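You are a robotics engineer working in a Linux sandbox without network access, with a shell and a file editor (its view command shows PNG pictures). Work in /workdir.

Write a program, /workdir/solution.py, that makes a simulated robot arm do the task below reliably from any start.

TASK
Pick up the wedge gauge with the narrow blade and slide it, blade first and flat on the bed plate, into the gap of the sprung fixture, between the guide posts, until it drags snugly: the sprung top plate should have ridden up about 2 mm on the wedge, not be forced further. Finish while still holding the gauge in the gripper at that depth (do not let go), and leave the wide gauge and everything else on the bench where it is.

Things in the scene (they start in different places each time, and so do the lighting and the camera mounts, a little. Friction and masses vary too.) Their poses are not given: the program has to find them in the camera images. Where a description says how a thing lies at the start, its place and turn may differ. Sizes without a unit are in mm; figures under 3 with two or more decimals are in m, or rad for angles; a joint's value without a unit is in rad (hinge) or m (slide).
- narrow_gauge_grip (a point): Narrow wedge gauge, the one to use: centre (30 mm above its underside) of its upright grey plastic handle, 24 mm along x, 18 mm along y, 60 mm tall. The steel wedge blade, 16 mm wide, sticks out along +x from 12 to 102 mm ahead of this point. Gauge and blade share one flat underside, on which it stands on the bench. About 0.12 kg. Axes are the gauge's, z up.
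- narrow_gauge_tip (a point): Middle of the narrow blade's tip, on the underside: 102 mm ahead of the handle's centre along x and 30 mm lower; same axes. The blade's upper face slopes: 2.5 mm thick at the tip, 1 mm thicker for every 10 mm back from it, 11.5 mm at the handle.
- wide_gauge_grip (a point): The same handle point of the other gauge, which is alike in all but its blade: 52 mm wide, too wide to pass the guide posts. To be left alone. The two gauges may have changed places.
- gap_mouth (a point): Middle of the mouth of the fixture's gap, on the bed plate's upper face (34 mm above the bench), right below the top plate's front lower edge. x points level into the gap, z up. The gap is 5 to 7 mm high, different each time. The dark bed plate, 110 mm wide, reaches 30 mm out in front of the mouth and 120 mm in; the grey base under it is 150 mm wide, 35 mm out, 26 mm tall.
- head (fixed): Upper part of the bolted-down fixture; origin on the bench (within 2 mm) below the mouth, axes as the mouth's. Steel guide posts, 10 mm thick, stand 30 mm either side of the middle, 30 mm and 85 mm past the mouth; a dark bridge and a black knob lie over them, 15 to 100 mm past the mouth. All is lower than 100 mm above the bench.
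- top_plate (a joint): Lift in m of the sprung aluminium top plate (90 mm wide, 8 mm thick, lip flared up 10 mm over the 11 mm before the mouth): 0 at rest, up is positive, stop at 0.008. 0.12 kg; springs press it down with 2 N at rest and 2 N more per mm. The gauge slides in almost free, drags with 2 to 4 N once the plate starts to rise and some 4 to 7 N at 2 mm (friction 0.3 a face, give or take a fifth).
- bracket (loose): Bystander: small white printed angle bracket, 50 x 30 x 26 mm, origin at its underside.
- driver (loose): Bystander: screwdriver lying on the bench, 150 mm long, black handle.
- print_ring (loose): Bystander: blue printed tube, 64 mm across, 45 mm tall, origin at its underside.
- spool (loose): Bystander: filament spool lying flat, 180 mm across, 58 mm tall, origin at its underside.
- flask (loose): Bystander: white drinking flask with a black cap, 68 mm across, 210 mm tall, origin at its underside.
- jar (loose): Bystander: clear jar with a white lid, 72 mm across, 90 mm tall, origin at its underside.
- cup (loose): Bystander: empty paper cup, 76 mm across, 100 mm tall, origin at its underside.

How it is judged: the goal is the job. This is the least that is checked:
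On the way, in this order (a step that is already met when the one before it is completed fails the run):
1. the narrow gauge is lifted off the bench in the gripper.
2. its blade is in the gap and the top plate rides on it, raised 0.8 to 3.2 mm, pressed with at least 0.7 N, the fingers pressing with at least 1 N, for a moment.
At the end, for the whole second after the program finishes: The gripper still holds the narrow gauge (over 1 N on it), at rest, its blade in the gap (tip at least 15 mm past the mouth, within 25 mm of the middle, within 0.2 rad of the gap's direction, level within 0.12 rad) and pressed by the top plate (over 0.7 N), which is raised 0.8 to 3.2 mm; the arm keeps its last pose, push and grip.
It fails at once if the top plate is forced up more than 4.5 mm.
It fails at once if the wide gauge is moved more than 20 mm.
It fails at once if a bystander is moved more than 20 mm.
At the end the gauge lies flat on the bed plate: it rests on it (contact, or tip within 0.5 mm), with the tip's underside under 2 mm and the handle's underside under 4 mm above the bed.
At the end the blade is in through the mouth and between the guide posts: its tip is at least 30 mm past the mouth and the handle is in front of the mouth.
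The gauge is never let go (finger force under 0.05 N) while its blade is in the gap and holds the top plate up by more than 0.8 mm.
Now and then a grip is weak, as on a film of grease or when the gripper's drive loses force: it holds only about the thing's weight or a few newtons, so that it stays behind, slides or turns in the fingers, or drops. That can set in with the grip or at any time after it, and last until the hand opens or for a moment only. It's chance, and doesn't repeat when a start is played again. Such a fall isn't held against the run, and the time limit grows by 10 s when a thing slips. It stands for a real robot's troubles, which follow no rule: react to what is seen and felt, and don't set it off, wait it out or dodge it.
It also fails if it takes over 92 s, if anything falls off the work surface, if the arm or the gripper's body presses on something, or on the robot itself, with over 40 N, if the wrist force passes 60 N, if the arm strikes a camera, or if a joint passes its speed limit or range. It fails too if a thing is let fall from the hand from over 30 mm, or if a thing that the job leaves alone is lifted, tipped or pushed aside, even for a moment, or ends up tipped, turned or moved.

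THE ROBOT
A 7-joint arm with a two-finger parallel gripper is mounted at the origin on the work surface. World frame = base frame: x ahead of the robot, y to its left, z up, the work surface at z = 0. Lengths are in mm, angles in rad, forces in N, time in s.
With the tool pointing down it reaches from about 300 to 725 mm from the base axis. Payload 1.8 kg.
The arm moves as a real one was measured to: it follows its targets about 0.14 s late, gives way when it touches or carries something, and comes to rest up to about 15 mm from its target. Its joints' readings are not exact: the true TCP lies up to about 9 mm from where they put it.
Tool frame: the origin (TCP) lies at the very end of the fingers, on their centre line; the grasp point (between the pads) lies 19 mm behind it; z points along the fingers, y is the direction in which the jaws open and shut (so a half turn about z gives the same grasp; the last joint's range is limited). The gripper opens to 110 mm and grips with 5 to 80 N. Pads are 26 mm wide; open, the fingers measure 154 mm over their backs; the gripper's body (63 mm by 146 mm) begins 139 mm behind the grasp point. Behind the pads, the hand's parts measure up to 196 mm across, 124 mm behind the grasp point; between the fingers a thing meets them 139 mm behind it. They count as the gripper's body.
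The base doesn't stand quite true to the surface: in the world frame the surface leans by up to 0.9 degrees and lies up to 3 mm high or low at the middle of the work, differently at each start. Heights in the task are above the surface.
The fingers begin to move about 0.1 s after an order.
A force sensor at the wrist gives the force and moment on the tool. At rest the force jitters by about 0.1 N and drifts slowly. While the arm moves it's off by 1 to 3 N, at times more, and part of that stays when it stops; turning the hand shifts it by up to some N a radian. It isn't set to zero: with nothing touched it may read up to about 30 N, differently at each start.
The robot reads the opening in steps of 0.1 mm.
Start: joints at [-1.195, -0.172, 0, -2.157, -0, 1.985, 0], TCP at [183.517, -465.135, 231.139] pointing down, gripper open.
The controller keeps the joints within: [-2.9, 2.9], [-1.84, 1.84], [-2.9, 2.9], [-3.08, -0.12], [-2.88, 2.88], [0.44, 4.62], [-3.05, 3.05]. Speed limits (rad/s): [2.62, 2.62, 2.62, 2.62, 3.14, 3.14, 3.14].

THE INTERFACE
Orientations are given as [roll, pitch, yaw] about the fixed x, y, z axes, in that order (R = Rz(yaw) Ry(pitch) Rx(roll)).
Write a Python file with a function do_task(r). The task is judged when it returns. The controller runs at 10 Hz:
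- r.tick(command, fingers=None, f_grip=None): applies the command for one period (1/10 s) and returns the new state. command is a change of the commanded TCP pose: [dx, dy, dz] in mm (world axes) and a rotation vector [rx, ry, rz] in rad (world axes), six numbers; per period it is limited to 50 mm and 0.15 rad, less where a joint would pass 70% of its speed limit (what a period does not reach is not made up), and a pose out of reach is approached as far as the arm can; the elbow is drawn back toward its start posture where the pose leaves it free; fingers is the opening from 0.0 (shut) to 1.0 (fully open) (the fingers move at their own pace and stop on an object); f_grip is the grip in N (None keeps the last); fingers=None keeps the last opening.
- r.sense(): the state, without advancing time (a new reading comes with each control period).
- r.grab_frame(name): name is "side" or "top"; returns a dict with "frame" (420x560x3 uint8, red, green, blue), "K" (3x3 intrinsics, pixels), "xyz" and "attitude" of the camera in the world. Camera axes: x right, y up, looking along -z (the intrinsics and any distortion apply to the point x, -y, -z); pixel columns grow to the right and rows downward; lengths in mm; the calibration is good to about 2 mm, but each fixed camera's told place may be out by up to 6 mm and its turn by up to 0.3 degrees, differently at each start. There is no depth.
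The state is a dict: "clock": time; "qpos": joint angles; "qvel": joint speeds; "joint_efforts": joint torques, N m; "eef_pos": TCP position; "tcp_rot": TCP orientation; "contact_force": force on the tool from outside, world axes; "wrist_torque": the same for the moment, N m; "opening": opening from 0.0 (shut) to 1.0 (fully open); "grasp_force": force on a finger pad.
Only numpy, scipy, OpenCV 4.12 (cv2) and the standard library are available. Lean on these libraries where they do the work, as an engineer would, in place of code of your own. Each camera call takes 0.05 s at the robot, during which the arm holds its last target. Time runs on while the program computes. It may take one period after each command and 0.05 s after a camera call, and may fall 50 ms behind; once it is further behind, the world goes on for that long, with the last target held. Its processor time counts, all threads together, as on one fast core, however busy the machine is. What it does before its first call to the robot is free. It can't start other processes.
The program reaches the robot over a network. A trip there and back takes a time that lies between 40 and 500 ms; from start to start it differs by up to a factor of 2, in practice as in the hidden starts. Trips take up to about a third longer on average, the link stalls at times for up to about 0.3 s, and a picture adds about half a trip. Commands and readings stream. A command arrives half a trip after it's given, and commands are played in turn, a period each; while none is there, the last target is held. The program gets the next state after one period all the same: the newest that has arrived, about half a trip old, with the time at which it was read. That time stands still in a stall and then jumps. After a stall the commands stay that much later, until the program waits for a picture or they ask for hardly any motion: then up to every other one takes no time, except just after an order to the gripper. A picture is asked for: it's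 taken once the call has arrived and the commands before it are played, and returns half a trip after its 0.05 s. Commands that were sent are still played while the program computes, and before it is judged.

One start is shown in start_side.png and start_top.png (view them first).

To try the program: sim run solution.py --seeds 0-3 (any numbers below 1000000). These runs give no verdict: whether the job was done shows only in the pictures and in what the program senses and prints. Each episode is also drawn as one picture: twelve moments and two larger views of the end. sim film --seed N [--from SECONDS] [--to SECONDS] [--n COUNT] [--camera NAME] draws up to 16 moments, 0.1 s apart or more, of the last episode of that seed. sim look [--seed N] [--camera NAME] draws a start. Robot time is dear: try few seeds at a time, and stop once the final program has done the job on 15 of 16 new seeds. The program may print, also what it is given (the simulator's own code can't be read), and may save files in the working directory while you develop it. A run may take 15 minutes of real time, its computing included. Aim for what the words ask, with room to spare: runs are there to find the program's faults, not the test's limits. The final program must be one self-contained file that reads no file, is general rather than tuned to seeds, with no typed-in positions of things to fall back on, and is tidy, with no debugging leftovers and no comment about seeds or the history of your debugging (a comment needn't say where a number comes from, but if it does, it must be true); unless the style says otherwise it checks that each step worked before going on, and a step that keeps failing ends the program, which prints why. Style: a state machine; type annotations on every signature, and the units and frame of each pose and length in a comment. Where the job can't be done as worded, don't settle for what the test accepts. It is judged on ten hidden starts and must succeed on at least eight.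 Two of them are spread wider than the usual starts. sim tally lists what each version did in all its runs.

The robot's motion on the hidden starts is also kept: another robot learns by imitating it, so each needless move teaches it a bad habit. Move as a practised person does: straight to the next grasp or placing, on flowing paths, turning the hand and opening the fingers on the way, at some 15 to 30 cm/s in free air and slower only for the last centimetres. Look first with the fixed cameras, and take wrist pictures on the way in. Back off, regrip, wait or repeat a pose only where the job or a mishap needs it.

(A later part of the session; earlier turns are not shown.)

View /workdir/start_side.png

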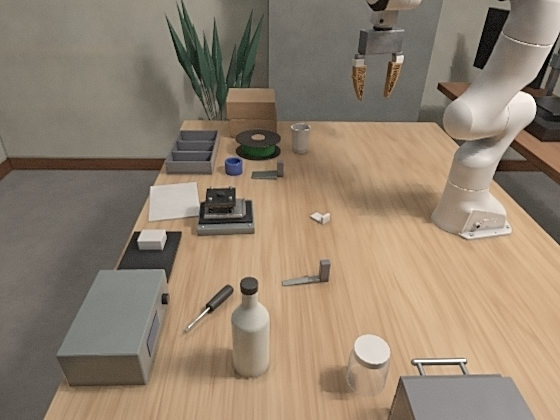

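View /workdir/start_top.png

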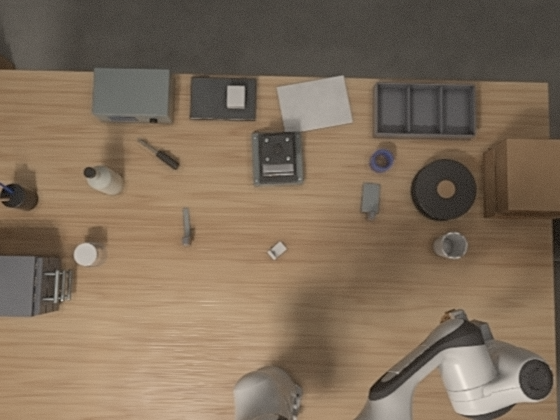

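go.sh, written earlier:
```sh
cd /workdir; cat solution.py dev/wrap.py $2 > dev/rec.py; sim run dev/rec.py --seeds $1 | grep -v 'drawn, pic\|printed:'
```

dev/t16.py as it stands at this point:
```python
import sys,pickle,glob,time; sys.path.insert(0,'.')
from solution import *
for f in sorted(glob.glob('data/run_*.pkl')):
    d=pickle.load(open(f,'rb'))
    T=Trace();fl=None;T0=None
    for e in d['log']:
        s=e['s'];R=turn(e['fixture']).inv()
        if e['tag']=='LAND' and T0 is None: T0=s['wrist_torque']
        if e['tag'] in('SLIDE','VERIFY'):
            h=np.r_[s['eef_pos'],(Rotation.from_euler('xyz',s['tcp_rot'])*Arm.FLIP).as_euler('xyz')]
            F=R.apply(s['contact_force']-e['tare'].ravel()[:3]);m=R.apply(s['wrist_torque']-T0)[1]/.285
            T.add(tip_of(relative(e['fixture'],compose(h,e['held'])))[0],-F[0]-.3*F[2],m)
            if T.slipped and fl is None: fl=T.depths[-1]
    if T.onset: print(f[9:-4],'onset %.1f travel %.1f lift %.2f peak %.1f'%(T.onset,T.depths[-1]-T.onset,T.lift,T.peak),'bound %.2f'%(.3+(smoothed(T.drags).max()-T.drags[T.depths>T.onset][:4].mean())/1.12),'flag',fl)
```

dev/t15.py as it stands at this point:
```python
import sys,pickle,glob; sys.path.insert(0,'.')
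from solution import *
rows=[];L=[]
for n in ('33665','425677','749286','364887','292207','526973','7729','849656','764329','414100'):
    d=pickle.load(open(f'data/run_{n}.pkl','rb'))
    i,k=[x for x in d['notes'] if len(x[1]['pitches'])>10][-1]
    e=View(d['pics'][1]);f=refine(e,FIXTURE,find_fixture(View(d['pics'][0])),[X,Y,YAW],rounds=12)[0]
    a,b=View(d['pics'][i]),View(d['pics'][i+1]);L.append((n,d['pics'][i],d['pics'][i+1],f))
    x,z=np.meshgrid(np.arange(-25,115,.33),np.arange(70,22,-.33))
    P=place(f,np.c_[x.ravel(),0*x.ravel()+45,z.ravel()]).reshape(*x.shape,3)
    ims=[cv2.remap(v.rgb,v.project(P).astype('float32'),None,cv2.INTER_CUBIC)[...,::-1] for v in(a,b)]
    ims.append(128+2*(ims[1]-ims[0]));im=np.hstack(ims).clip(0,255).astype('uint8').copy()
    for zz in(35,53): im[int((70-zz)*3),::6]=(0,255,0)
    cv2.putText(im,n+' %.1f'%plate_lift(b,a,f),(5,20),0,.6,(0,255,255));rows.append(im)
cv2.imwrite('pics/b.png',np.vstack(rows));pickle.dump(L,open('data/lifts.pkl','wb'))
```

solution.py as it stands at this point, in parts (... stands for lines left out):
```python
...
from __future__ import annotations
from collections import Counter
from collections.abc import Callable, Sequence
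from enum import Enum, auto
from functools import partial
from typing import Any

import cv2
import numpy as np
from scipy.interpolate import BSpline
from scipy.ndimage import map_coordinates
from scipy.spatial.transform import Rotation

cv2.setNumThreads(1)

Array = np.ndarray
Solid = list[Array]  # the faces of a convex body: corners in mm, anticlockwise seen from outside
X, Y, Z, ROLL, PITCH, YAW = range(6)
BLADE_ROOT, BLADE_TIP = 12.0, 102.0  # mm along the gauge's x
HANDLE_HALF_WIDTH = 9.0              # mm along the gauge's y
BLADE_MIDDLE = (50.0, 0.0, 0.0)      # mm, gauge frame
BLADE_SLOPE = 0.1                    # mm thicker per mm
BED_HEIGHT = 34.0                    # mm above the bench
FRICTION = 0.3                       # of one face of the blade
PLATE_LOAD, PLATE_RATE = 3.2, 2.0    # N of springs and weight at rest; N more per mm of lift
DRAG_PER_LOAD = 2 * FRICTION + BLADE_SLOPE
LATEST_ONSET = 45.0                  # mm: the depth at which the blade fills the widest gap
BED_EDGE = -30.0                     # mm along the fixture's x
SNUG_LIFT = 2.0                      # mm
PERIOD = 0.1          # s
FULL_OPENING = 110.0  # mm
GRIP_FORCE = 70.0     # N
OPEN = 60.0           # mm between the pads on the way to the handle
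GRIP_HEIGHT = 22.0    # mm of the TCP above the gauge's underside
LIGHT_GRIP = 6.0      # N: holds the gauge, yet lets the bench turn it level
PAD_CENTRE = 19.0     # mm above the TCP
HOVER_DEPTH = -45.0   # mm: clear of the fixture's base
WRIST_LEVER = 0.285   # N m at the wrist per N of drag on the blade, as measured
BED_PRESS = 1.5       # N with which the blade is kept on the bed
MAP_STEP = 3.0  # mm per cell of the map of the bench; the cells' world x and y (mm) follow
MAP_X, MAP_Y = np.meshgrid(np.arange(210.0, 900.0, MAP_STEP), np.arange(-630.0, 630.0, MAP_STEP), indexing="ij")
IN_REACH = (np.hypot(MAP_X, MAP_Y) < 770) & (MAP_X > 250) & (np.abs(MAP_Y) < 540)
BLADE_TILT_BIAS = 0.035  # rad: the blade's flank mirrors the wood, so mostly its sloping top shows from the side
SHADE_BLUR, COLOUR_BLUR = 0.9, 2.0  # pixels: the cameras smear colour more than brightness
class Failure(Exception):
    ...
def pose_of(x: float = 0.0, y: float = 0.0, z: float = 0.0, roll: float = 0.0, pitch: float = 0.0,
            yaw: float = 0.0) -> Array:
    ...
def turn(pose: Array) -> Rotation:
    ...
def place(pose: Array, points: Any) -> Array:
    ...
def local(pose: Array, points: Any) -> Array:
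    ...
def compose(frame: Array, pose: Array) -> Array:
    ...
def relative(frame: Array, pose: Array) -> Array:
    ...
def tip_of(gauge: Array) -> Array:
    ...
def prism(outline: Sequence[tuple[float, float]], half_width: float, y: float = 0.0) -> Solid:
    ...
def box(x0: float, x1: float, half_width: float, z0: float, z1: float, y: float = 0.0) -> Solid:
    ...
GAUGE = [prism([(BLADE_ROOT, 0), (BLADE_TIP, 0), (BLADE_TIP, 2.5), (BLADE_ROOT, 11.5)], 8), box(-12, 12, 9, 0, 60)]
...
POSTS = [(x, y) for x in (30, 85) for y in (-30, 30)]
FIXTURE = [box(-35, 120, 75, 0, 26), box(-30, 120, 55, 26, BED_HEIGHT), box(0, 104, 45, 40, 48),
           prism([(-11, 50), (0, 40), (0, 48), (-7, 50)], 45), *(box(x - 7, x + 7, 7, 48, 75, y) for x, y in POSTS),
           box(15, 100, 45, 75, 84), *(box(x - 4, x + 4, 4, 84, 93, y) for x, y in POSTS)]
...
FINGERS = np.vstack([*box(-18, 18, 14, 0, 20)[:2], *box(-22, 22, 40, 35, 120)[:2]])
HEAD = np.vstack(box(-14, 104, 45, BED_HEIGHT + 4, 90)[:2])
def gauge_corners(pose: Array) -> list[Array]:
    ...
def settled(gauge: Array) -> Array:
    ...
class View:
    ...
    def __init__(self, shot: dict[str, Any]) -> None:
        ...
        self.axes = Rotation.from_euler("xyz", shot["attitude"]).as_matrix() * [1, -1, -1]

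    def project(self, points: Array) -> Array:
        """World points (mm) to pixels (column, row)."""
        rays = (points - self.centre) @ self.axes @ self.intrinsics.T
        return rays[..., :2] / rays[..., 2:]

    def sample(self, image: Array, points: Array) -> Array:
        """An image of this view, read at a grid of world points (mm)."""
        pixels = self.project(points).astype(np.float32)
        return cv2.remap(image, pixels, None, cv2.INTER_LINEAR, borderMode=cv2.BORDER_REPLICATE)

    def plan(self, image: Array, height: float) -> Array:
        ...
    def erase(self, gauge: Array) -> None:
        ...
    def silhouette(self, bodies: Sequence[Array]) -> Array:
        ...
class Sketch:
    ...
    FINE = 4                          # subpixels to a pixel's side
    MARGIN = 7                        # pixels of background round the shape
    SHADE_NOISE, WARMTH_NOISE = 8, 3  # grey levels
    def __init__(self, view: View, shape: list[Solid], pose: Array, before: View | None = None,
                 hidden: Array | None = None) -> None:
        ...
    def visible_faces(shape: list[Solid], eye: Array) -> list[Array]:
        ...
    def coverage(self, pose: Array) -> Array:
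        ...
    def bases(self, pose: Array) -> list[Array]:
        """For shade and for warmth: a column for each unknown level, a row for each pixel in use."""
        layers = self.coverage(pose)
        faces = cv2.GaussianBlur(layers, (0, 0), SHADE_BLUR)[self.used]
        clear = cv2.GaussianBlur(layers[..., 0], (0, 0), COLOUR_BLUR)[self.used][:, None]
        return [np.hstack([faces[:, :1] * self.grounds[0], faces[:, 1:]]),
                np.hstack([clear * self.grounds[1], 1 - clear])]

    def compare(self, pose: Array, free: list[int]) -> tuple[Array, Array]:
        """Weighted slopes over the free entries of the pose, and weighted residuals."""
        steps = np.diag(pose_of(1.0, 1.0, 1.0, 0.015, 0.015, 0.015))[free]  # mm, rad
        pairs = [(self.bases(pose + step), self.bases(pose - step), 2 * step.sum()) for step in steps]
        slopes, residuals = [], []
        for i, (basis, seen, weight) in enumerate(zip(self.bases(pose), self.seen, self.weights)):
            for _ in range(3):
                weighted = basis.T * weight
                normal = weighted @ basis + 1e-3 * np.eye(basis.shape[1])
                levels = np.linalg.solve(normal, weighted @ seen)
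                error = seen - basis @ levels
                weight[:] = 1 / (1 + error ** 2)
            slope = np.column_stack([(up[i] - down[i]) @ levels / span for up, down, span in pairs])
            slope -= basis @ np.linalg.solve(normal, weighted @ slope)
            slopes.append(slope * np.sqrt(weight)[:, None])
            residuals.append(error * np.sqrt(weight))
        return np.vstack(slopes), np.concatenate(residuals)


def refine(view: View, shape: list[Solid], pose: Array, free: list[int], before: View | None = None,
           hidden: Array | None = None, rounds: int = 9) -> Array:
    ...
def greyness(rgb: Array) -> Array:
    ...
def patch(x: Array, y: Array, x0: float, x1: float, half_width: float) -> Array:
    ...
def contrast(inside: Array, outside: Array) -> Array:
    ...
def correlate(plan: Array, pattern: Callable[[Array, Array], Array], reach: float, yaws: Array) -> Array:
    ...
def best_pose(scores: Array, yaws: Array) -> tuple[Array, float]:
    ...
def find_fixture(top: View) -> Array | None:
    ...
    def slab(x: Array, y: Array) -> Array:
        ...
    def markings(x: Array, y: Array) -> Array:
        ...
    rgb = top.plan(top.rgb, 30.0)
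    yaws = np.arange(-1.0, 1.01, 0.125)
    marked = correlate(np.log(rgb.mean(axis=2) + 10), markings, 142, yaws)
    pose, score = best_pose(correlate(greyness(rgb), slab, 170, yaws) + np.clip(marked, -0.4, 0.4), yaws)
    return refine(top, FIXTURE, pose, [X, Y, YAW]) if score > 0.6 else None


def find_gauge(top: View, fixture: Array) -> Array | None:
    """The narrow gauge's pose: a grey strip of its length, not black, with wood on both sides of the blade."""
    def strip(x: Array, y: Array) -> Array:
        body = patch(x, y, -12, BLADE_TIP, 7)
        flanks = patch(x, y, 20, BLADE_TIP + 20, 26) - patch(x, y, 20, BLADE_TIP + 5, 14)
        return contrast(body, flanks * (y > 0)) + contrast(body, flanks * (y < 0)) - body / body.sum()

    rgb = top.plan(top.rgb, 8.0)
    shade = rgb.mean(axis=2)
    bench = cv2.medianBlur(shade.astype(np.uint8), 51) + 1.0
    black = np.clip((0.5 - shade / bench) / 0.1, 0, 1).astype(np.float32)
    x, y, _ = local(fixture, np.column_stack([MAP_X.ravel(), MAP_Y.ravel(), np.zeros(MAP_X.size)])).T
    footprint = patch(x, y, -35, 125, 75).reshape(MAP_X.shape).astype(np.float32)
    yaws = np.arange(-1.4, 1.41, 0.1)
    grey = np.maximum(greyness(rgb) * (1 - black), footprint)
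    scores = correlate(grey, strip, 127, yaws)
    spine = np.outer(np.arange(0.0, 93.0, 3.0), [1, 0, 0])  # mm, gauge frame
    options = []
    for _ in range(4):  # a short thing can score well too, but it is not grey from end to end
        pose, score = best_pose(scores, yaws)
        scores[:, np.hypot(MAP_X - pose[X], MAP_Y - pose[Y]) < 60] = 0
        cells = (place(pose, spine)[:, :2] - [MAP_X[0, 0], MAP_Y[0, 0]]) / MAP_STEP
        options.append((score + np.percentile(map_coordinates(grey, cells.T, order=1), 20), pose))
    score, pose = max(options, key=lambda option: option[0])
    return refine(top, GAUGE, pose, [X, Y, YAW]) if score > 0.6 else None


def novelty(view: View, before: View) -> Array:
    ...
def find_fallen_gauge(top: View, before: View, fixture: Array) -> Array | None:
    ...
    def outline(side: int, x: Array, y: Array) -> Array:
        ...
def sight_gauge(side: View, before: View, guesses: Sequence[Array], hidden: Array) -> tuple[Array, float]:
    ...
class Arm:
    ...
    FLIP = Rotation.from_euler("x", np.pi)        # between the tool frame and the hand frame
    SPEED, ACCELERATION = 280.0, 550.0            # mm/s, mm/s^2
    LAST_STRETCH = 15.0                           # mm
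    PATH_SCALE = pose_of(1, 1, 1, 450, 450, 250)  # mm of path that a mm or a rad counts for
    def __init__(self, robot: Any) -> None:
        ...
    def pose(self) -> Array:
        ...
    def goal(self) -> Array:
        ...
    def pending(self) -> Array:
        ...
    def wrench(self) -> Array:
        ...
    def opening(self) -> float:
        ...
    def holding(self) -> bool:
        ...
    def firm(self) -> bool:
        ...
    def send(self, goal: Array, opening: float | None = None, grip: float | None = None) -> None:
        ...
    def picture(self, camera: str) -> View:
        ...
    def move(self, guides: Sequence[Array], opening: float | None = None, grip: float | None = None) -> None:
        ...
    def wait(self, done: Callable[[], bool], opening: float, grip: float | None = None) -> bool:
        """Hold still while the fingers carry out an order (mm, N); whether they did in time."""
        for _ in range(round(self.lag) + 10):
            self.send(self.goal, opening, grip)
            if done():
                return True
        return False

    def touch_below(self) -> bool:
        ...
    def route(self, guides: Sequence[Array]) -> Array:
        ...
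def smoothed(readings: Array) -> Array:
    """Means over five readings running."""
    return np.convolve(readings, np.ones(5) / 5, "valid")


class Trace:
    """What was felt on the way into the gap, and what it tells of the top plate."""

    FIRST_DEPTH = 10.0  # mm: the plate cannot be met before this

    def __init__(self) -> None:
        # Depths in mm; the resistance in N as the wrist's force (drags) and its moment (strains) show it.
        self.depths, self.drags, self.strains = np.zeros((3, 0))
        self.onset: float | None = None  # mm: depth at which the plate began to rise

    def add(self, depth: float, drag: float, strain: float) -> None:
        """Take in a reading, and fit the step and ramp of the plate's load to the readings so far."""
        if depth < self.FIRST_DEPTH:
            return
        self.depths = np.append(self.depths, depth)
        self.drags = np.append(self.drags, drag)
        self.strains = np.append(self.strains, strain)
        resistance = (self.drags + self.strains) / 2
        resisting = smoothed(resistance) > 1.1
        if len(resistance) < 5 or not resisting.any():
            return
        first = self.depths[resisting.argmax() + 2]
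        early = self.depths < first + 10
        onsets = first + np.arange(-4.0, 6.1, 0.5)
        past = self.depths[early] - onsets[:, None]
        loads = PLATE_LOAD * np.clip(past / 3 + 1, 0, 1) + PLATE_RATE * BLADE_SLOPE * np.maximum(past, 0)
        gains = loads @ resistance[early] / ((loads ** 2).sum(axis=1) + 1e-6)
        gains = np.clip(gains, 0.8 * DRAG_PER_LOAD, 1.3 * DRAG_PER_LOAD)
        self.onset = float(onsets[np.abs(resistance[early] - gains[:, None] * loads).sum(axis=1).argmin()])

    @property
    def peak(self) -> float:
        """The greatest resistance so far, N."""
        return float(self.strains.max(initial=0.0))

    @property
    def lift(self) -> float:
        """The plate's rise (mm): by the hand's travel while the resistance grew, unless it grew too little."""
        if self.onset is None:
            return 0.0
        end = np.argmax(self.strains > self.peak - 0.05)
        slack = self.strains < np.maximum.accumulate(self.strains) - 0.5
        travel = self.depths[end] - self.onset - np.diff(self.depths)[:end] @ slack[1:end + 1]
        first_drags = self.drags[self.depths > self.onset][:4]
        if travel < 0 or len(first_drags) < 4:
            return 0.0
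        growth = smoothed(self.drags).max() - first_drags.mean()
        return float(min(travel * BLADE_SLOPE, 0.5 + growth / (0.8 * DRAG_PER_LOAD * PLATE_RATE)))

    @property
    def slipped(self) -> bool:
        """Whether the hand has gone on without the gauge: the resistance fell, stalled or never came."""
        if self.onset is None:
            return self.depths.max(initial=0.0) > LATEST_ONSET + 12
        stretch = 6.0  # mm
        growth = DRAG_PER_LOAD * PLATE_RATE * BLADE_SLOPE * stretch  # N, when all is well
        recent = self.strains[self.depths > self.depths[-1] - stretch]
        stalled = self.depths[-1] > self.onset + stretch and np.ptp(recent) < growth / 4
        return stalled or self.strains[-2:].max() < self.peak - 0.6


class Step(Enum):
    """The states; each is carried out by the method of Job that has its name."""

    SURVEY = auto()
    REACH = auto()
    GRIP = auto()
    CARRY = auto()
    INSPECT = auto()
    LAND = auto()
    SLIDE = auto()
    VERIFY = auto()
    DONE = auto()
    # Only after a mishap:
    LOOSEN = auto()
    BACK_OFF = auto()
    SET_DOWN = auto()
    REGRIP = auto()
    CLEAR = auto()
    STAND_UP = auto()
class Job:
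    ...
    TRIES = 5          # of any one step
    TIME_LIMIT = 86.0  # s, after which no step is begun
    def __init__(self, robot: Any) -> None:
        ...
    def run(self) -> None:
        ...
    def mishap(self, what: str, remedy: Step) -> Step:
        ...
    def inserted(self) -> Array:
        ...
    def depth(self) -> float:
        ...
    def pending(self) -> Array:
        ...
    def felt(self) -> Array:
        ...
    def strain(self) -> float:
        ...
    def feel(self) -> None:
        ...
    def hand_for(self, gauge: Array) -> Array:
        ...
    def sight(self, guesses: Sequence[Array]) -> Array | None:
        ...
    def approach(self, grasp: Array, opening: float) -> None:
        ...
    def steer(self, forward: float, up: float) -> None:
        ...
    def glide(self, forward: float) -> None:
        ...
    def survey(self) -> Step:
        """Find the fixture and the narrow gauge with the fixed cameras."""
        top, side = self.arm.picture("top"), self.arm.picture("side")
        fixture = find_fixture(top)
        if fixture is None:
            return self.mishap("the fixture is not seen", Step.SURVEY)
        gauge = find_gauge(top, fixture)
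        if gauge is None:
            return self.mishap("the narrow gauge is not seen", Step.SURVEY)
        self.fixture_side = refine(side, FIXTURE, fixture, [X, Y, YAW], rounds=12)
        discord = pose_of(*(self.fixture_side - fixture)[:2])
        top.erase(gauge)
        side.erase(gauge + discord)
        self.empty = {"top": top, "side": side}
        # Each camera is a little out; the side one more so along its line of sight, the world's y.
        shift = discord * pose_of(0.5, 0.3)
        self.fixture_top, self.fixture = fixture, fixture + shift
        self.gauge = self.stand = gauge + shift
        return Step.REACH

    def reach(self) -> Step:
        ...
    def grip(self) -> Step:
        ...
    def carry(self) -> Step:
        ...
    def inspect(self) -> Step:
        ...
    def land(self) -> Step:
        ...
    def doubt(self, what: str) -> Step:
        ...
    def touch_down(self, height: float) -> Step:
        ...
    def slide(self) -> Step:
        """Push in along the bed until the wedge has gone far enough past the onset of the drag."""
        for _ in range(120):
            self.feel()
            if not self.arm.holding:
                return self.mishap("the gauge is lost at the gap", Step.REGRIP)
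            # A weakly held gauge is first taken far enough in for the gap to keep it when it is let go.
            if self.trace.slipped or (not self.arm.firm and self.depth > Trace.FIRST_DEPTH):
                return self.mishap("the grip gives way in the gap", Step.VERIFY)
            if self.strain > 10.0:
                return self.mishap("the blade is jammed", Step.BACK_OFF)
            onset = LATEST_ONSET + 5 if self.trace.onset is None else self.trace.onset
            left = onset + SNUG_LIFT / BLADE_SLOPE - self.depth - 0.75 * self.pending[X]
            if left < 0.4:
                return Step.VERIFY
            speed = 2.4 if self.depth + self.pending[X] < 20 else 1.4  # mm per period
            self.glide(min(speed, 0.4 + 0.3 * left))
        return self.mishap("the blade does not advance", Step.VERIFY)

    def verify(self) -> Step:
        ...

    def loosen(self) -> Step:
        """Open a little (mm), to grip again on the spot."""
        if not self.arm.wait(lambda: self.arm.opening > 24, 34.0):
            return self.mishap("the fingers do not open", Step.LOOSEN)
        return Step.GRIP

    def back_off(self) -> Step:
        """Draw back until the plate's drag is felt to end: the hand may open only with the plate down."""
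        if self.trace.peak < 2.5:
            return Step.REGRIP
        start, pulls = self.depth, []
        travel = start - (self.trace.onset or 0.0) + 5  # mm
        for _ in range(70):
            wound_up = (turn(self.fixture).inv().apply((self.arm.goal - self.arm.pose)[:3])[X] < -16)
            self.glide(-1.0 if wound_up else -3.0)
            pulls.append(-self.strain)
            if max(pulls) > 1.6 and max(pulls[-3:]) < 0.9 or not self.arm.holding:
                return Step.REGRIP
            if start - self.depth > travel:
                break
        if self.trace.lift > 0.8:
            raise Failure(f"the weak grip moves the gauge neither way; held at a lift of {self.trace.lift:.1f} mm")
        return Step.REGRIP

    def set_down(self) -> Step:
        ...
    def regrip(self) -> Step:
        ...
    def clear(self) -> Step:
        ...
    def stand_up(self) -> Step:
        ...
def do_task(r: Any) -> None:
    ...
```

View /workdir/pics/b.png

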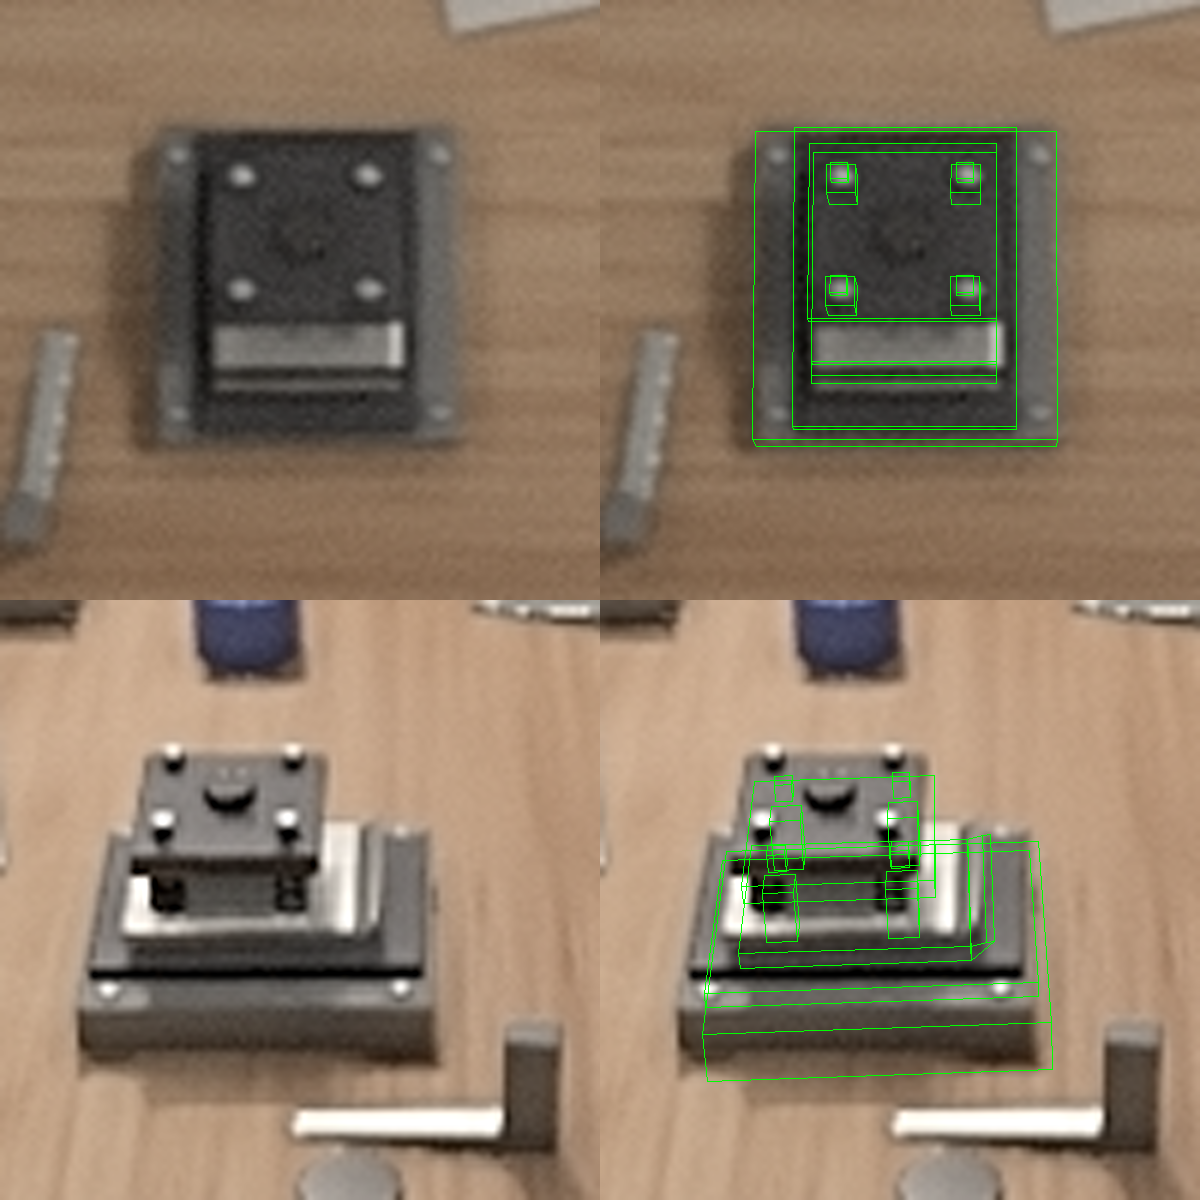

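```bash
cd /workdir && ls data | grep -v '^run_' | head -80; ls dev; sed -n 1,25p dev/t17.py
```

```text
cap_1799216911357257304.pkl
cap_1799216911429406315.pkl
cap_1799217041861037937.pkl
cap_1799217041967081193.pkl
cap_1799217042172295360.pkl
cap_1799217042332925745.pkl
cap_1799217044202461472.pkl
cap_1799217044205314384.pkl
cap_1799217044655942496.pkl
cap_1799217044665280043.pkl
cap_1799217046564448731.pkl
cap_1799217046659267269.pkl
cap_1799217047042281403.pkl
cap_1799217047754266942.pkl
cap_1799217048667929156.pkl
cap_1799217048703916152.pkl
exp_579.pkl
exp_581.pkl
fit.pkl
lay.pkl
lifts.pkl
s0.pkl
s1.pkl
s10.pkl
s11.pkl
s12.pkl
s13.pkl
s14.pkl
s15.pkl
s2.pkl
s3.pkl
s4.pkl
s5.pkl
s6.pkl
s7.pkl
s8.pkl
s9.pkl
cap.py
exp.py
exp_body.py
f_carry.py
f_land.py
f_lift.py
f_slide.py
fault.py
go.sh
head.py
lift.py
once.py
pl.py
pv.py
rec.py
sol_dbg.py
t10.py
t11.py
t12.py
t13.py
t14.py
t15.py
t16.py
t17.py
t18.py
t2.py
t3.py
t4.py
t5.py
t6.py
t7.py
t8.py
t9.py
tv.py
v.py
vis.py
wrap.py
x1.py
import sys,pickle,time; sys.path.insert(0,'.')
from solution import *
np.set_printoptions(suppress=True,precision=2)
for n in ('667915','520208','118368','849656','604399'):
    d=pickle.load(open(f'data/run_{n}.pkl','rb'));T=[View(p) for p in d['pics'] if p['xyz'][2]>1000]
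    f=find_fixture(T[0]);g=find_gauge(T[0],f);T[0].erase(g);t=time.process_time()
    p=find_fallen_gauge(T[1],T[0],f);print(n,p,None if p is None else relative(f,p),time.process_time()-t)
```

```bash
cd /workdir && cp solution.py dev/v20.py && python - <<'E'
s=open('solution.py').read()
def rep(a,b):
    global s
    assert s.count(a)==1,a
    s=s.replace(a,b)
rep('''    def sample(self, image''','''    def back_project(self, pixel: Array, height: float) -> Array:
        """The world point (mm) at a height (mm) that a pixel (column, row) shows."""
        ray = self.axes @ np.linalg.solve(self.intrinsics, np.r_[pixel, 1.0])
        return self.centre + ray * (height - self.centre[Z]) / ray[Z]

    def sample(self, image''')
rep('''    def compare(self, pose''','''    def best_shift(self, pose: Array, reach: int) -> Array:
        """The shift of the drawing (pixels: columns, rows; up to reach) that explains the picture's shade best."""
        rows, columns = np.nonzero(self.used)
        padded = np.pad(self.view.shade / self.SHADE_NOISE, reach, "edge")
        windows = sliding_window_view(padded, (2 * reach + 1,) * 2)
        seen = windows[rows + self.low[1], columns + self.low[0]].reshape(len(rows), -1)  # a column for each shift
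        basis = orth(self.bases(pose)[0], 1e-3).astype(np.float32)
        misfit = np.log1p((seen - basis @ (basis.T @ seen)) ** 2).sum(axis=0)
        return np.array(np.unravel_index(misfit.argmin(), windows.shape[2:]))[::-1] - reach

    def compare(self, pose''')
rep('''def find_gauge(top''','''def sight_fixture(side: View, fixture: Array) -> Array:
    """The fixture's pose as the side camera has it, near the pose that the top camera gave."""
    middle = place(fixture, [40.0, 0.0, BED_HEIGHT])
    pixel = side.project(middle) + Sketch(side, FIXTURE, fixture).best_shift(fixture, 12)
    return refine(side, FIXTURE, fixture + pose_of(*side.back_project(pixel, middle[Z]) - middle), [X, Y, YAW], rounds=6)


def find_gauge(top''')
rep("refine(side, FIXTURE, fixture, [X, Y, YAW], rounds=12)","sight_fixture(side, fixture)")
rep("from scipy.interpolate import BSpline\n","from numpy.lib.stride_tricks import sliding_window_view\nfrom scipy.interpolate import BSpline\nfrom scipy.linalg import orth\n")
open('solution.py','w').write(s)
E
cat > dev/t19.py <<'E'
import sys,pickle,glob,time; sys.path.insert(0,'.')
from solution import *
np.set_printoptions(suppress=True,precision=1,linewidth=200)
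rng=np.random.default_rng(0);seen=set();ims=[]
def pairs():
    for f in sorted(glob.glob('data/run_*.pkl')):
        d=pickle.load(open(f,'rb')); yield f,d['pics'][0],d['pics'][1],d
    for f in sorted(glob.glob('data/s[0-9]*.pkl')):
        d=pickle.load(open(f,'rb')); yield f,d['top'],d['side'],None
for n,t,s,d in pairs():
    key=tuple(np.round(t['xyz'],1))
    if key in seen or t['xyz'][2]<1000: continue
    seen.add(key)
    top,side=View(t),View(s);f=find_fixture(top)
    old=refine(side,FIXTURE,f,[X,Y,YAW],rounds=12)
    t0=time.process_time();new=sight_fixture(side,f);t0=time.process_time()-t0
    errs=[]
    for _ in range(4):
        g=new*pose_of(1,1)+pose_of(rng.uniform(-20,20),rng.uniform(-45,45),yaw=f[YAW]+rng.uniform(-.02,.02))
        errs.append(np.abs(sight_fixture(side,g)-new)[:2].max())
    print(n[5:],'old',(old-f)[[0,1,5]]*[1,1,1000],'new',(new-f)[[0,1,5]]*[1,1,1000],'perturbed',np.array(errs),'%.2fs'%t0)
    c=side.project(place(new,np.array([40,0,40.]))).astype(int);k=3;r=42
    im=cv2.resize(side.rgb[c[1]-r:c[1]+r,c[0]-r:c[0]+r].astype(np.uint8),None,fx=k,fy=k,interpolation=cv2.INTER_CUBIC)
    for S in (FIXTURE[0],*FIXTURE[-5:]):
        cv2.polylines(im,[cv2.convexHull(((side.project(place(new,np.vstack(S)))-c+r+.5)*k).astype(np.int32))],True,(0,255,0),1)
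    ims.append(im)
while len(ims)%5: ims.append(ims[0]*0)
cv2.imwrite('pics/b.png',np.vstack([np.hstack(ims[i:i+5]) for i in range(0,len(ims),5)])[...,::-1])
E
python -c "
import pickle;d=pickle.load(open('data/s0.pkl','rb'));print(type(d),list(d) if isinstance(d,dict) else len(d))"; OMP_NUM_THREADS=1 python dev/t19.py
```

```text
<class 'dict'> ['top', 'side']
run_118368.pkl old [ 7.2 -5.9 -9. ] new [14.4 62.2 29.4] perturbed [11.7  9.  10.  12.2] 0.27s
run_155361.pkl old [ 6.1 -4.7 -0. ] new [5.  0.5 0.9] perturbed [ 2.  69.6  1.5 68.4] 0.31s
run_268064.pkl old [14.5  0.1 -5.6] new [ 14.6   0.8 -10.2] perturbed [0.8 0.8 0.5 0.3] 0.39s
run_292207.pkl old [-2.4 16.7 11.1] new [-3.  18.5  6.5] perturbed [1.1 0.8 0.9 0.3] 0.31s
run_33665.pkl old [ -1.   -0.9 -12. ] new [-21.2  56.8  16.6] perturbed [106.  110.8  57.4  57.9] 0.24s
run_3501_-21.pkl old [-1.2  7.1  1.8] new [-1.1  8.  -3. ] perturbed [0.5 0.2 0.8 0.1] 0.37s
run_3607_-262.pkl old [-6.4  3.4  9.3] new [-6.6  3.6  6.1] perturbed [0.5 0.5 0.2 0.4] 0.35s
run_3623_-14.pkl old [  4.7 -10.6  -6. ] new [  5.  -11.   -2.9] perturbed [0.1 0.1 0.2 0.1] 0.22s
run_364887.pkl old [  2.   -0.2 -11.5] new [  2.3  -0.1 -11.3] perturbed [0.2 0.2 0.2 0.2] 0.18s
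run_414100.pkl old [-8.2 -5.6 10.7] new [-8.6 -5.2  8.7] perturbed [0.3 0.3 0.4 0. ] 0.33s
run_425677.pkl old [0.6 1.5 0.7] new [ 0.1  2.5 -2.6] perturbed [0.2 0.1 0.1 0.3] 0.30s
run_520208.pkl old [-3.5  0.9  4. ] new [-3.9  1.  -1.6] perturbed [1.5 0.8 1.7 0.9] 0.42s
run_526973.pkl old [-2.9 -4.5 -9.4] new [-3.  -4.6 -7.7] perturbed [0.1 0.3 0.1 0.4] 0.26s
run_547404.pkl old [  7.2 -17.4 -10.1] new [  7.2 -15.4 -11.9] perturbed [2.7 1.3 1.1 2.7] 0.32s
run_566548.pkl old [0.5 6.9 2.1] new [0.5 7.1 2.6] perturbed [0.1 0.  0.1 0.1] 0.40s
run_583807.pkl old [ 9.7 -8.5 28.7] new [ 16.8 -24.3 -15.3] perturbed [2.2 0.1 0.2 2.6] 0.27s
run_665486.pkl old [ 6.7  4.4 11.1] new [6.7 5.3 8.5] perturbed [0.1 0.4 0.1 0.3] 0.39s
run_749286.pkl old [ 0.4  0.3 -5.7] new [ 0.4  0.3 -5.7] perturbed [0.  0.  0.3 0.8] 0.22s
run_764329.pkl old [ 1.5 -6.7 12.4] new [ 1.2 -7.7  7.8] perturbed [  1.    0.6 109.    1.2] 0.38s
```

```bash
cd /workdir && python - <<'E'
s=open('solution.py').read()
a=s.index("    def best_shift");b=s.index("    def compare(self")
s=s[:a]+'''    def best_shift(self, pose: Array, reach: int) -> Array:
        """The shift of the drawing (columns, rows; up to reach pixels) that explains the most of the picture."""
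        rows, columns = np.nonzero(self.used)
        span, unexplained = 2 * reach + 1, 0.0
        for image, basis in zip((self.view.shade, self.view.warmth), self.bases(pose)):
            windows = sliding_window_view(np.pad(image, reach, "edge"), (span, span))
            seen = windows[rows + self.low[1], columns + self.low[0]].reshape(len(rows), -1)  # a column per shift
            seen -= seen.mean(axis=0)
            explained = orth(basis, 1e-3).astype(np.float32).T @ seen
            unexplained += np.log(1 - (explained ** 2).sum(axis=0) / (seen ** 2).sum(axis=0))
        return np.array(np.unravel_index(np.argmin(unexplained), (span, span)))[::-1] - reach

'''+s[b:]
open('solution.py','w').write(s)
E
OMP_NUM_THREADS=1 python dev/t19.py
```

```text
run_118368.pkl old [ 7.2 -5.9 -9. ] new [ 7.2 -7.3 -5.5] perturbed [1.2 1.3 1.2 0.2] 0.24s
run_155361.pkl old [ 6.1 -4.7 -0. ] new [ 6.1 -5.6 -1.7] perturbed [0.8 0.3 1.8 0.8] 0.10s
run_268064.pkl old [14.5  0.1 -5.6] new [ 14.6   0.8 -10.2] perturbed [0.8 0.4 0.5 0.3] 0.42s
run_292207.pkl old [-2.4 16.7 11.1] new [-3.  18.5  6.5] perturbed [2.3 1.9 0.9 0.3] 0.37s
run_33665.pkl old [ -1.   -0.9 -12. ] new [-1.3 -1.1 -5.9] perturbed [0.3 0.6 0.1 0.1] 0.22s
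run_3501_-21.pkl old [-1.2  7.1  1.8] new [-1.1  8.  -3. ] perturbed [0.6 0.2 0.3 0.9] 0.46s
run_3607_-262.pkl old [-6.4  3.4  9.3] new [-6.8  3.1 13.5] perturbed [0.3 0.4 0.2 1.3] 0.36s
run_3623_-14.pkl old [  4.7 -10.6  -6. ] new [  5.  -11.   -2.9] perturbed [0.3 0.4 0.4 0.2] 0.24s
run_364887.pkl old [  2.   -0.2 -11.5] new [  2.3  -0.1 -11.3] perturbed [0.2 0.2 0.4 0.1] 0.20s
run_414100.pkl old [-8.2 -5.6 10.7] new [-8.3 -5.3  5.8] perturbed [0.3 0.4 0.3 0.4] 0.16s
run_425677.pkl old [0.6 1.5 0.7] new [ 0.1  2.5 -2.6] perturbed [0.2 0.3 0.1 0.4] 0.31s
run_520208.pkl old [-3.5  0.9  4. ] new [-3.6  0.9 -0.3] perturbed [0.3 0.4 0.4 0.4] 0.44s
run_526973.pkl old [-2.9 -4.5 -9.4] new [-2.9 -5.  -6.9] perturbed [0.2 0.3 0.4 0.1] 0.37s
run_547404.pkl old [  7.2 -17.4 -10.1] new [  7.2 -15.4 -11.9] perturbed [2.  1.7 1.1 2.1] 0.34s
run_566548.pkl old [0.5 6.9 2.1] new [0.4 7.  1.9] perturbed [0.2 0.1 0.  0.1] 0.28s
run_583807.pkl old [ 9.7 -8.5 28.7] new [ 16.9 -24.4 -16.1] perturbed [0.3 0.2 0.5 1.6] 0.23s
run_665486.pkl old [ 6.7  4.4 11.1] new [6.7 5.3 8.5] perturbed [0.1 0.1 0.1 0.3] 0.41s
run_749286.pkl old [ 0.4  0.3 -5.7] new [ 0.4  0.3 -5.7] perturbed [0.  0.  0.3 0.4] 0.22s
run_764329.pkl old [ 1.5 -6.7 12.4] new [ 1.2 -7.7  7.8] perturbed [0.1 0.6 1.2 0.2] 0.40s
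```

View /workdir/pics/b.png

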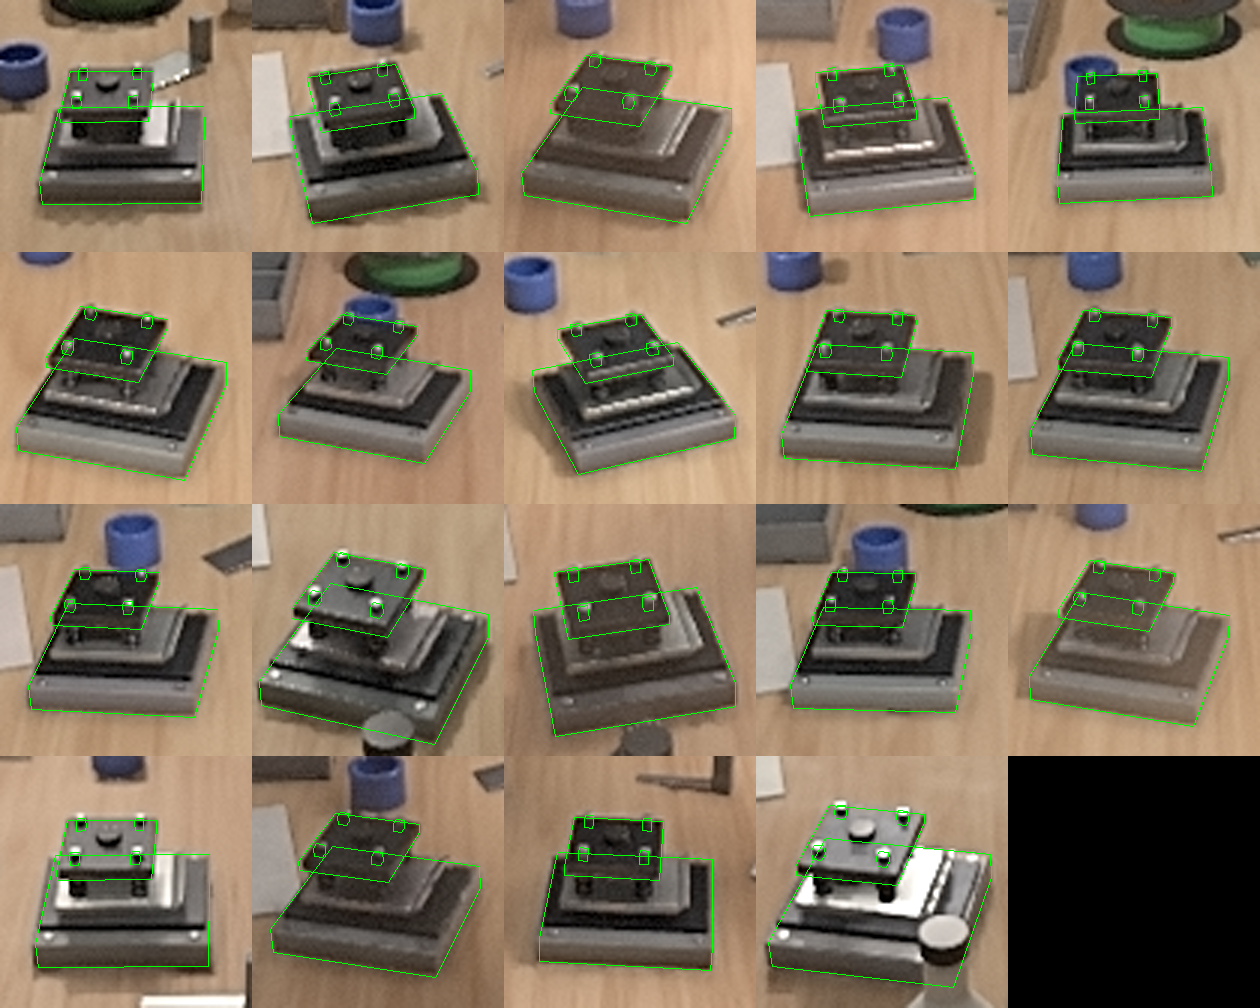

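```bash
cd /workdir && python - <<'E'
s=open('solution.py').read()
def rep(a,b):
    global s
    assert s.count(a)==1,a
    s=s.replace(a,b)
rep('''    return refine(side, FIXTURE, fixture + pose_of(*side.back_project(pixel, middle[Z]) - middle), [X, Y, YAW], rounds=6)
''','''    shifted = fixture + pose_of(*side.back_project(pixel, middle[Z]) - middle)
    return refine(side, FIXTURE, shifted, [X, Y, YAW], rounds=6)
''')
rep('''            if self.strain > 10.0:
''','''            if self.strain > 7.5 and self.depth < POSTS[0][X] + 3:
                return self.mishap("the blade has met a guide post", Step.SIDESTEP)
            if self.strain > 10.0:
''')
rep("    BACK_OFF = auto()\n","    SIDESTEP = auto()\n    BACK_OFF = auto()\n")
rep('''    def back_off(self)''','''    def sidestep(self) -> Step:
        """Draw back to the mouth, and move over (mm) to the side on which the top camera has the middle line."""
        mouth = pose_of(-BLADE_TIP - 5, 0, BED_HEIGHT + 0.5)  # fixture frame
        back = self.hand_for(compose(self.fixture, mouth))
        side = np.sign(local(self.fixture, self.fixture_top[:3])[Y])
        self.fixture = compose(self.fixture, pose_of(y=14 * side))
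        self.arm.move([back, self.hand_for(compose(self.fixture, mouth))])
        self.arm.wait(lambda: self.depth < Trace.FIRST_DEPTH, 0.0)
        if self.depth > Trace.FIRST_DEPTH:
            return self.mishap("the blade does not come free", Step.BACK_OFF)
        self.trace = Trace()
        return Step.SLIDE

    def back_off(self)''')
rep('''        """Hold still while the fingers carry out an order (mm, N); whether they did in time."""''','''        """Hold the goal, with an order to the fingers (mm, N), until something has come about; whether it did."""''')
open('solution.py','w').write(s)
E
awk 'length>120{print FILENAME": "FNR}' solution.py
cat > dev/f_fit.py <<'E'
def sight_fixture(side,f): return refine(side, FIXTURE, f, [X, Y, YAW], rounds=12)
Job.TRIES=2
E
bash dev/go.sh 110 dev/f_fit.py; bash dev/go.sh 110
```

```text
seed 110: ran (25.16 s, 1.18 s of it while the program computed)
  peaks (forces smoothed over 0.04 s; joint_speed as a share of its limit): {'wrist_N': 11.83, 'joint_speed': 0.28}
      clarity 0.84 16.2 s: the blade has met a guide post; next SIDESTEP
    Snug: plate lift 2.0 mm, drag 6.1 N, hand at depth 48 mm
    log 819952 lag 7.4 end [-54.434   0.339  35.655   0.001   0.016   0.   ] [-6.7 -0.6  2.9]
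1 run
seed 110: ran (29.04 s, 0.93 s of it while the program computed)
  peaks (forces smoothed over 0.04 s; joint_speed as a share of its limit): {'wrist_N': 7.5, 'joint_speed': 0.28}
      clarity 0.84 9.7 s: the grip has given way (gauge turned 0.11 rad); next SET_DOWN
      clarity 0.65   clarity 0.81 Snug: plate lift 1.9 mm, drag 6.0 N, hand at depth 41 mm
    log 513136 lag 8.2 end [-60.631  -0.565  35.584  -0.002   0.018  -0.   ] [-6.5 -0.1  3.1]
1 run
```

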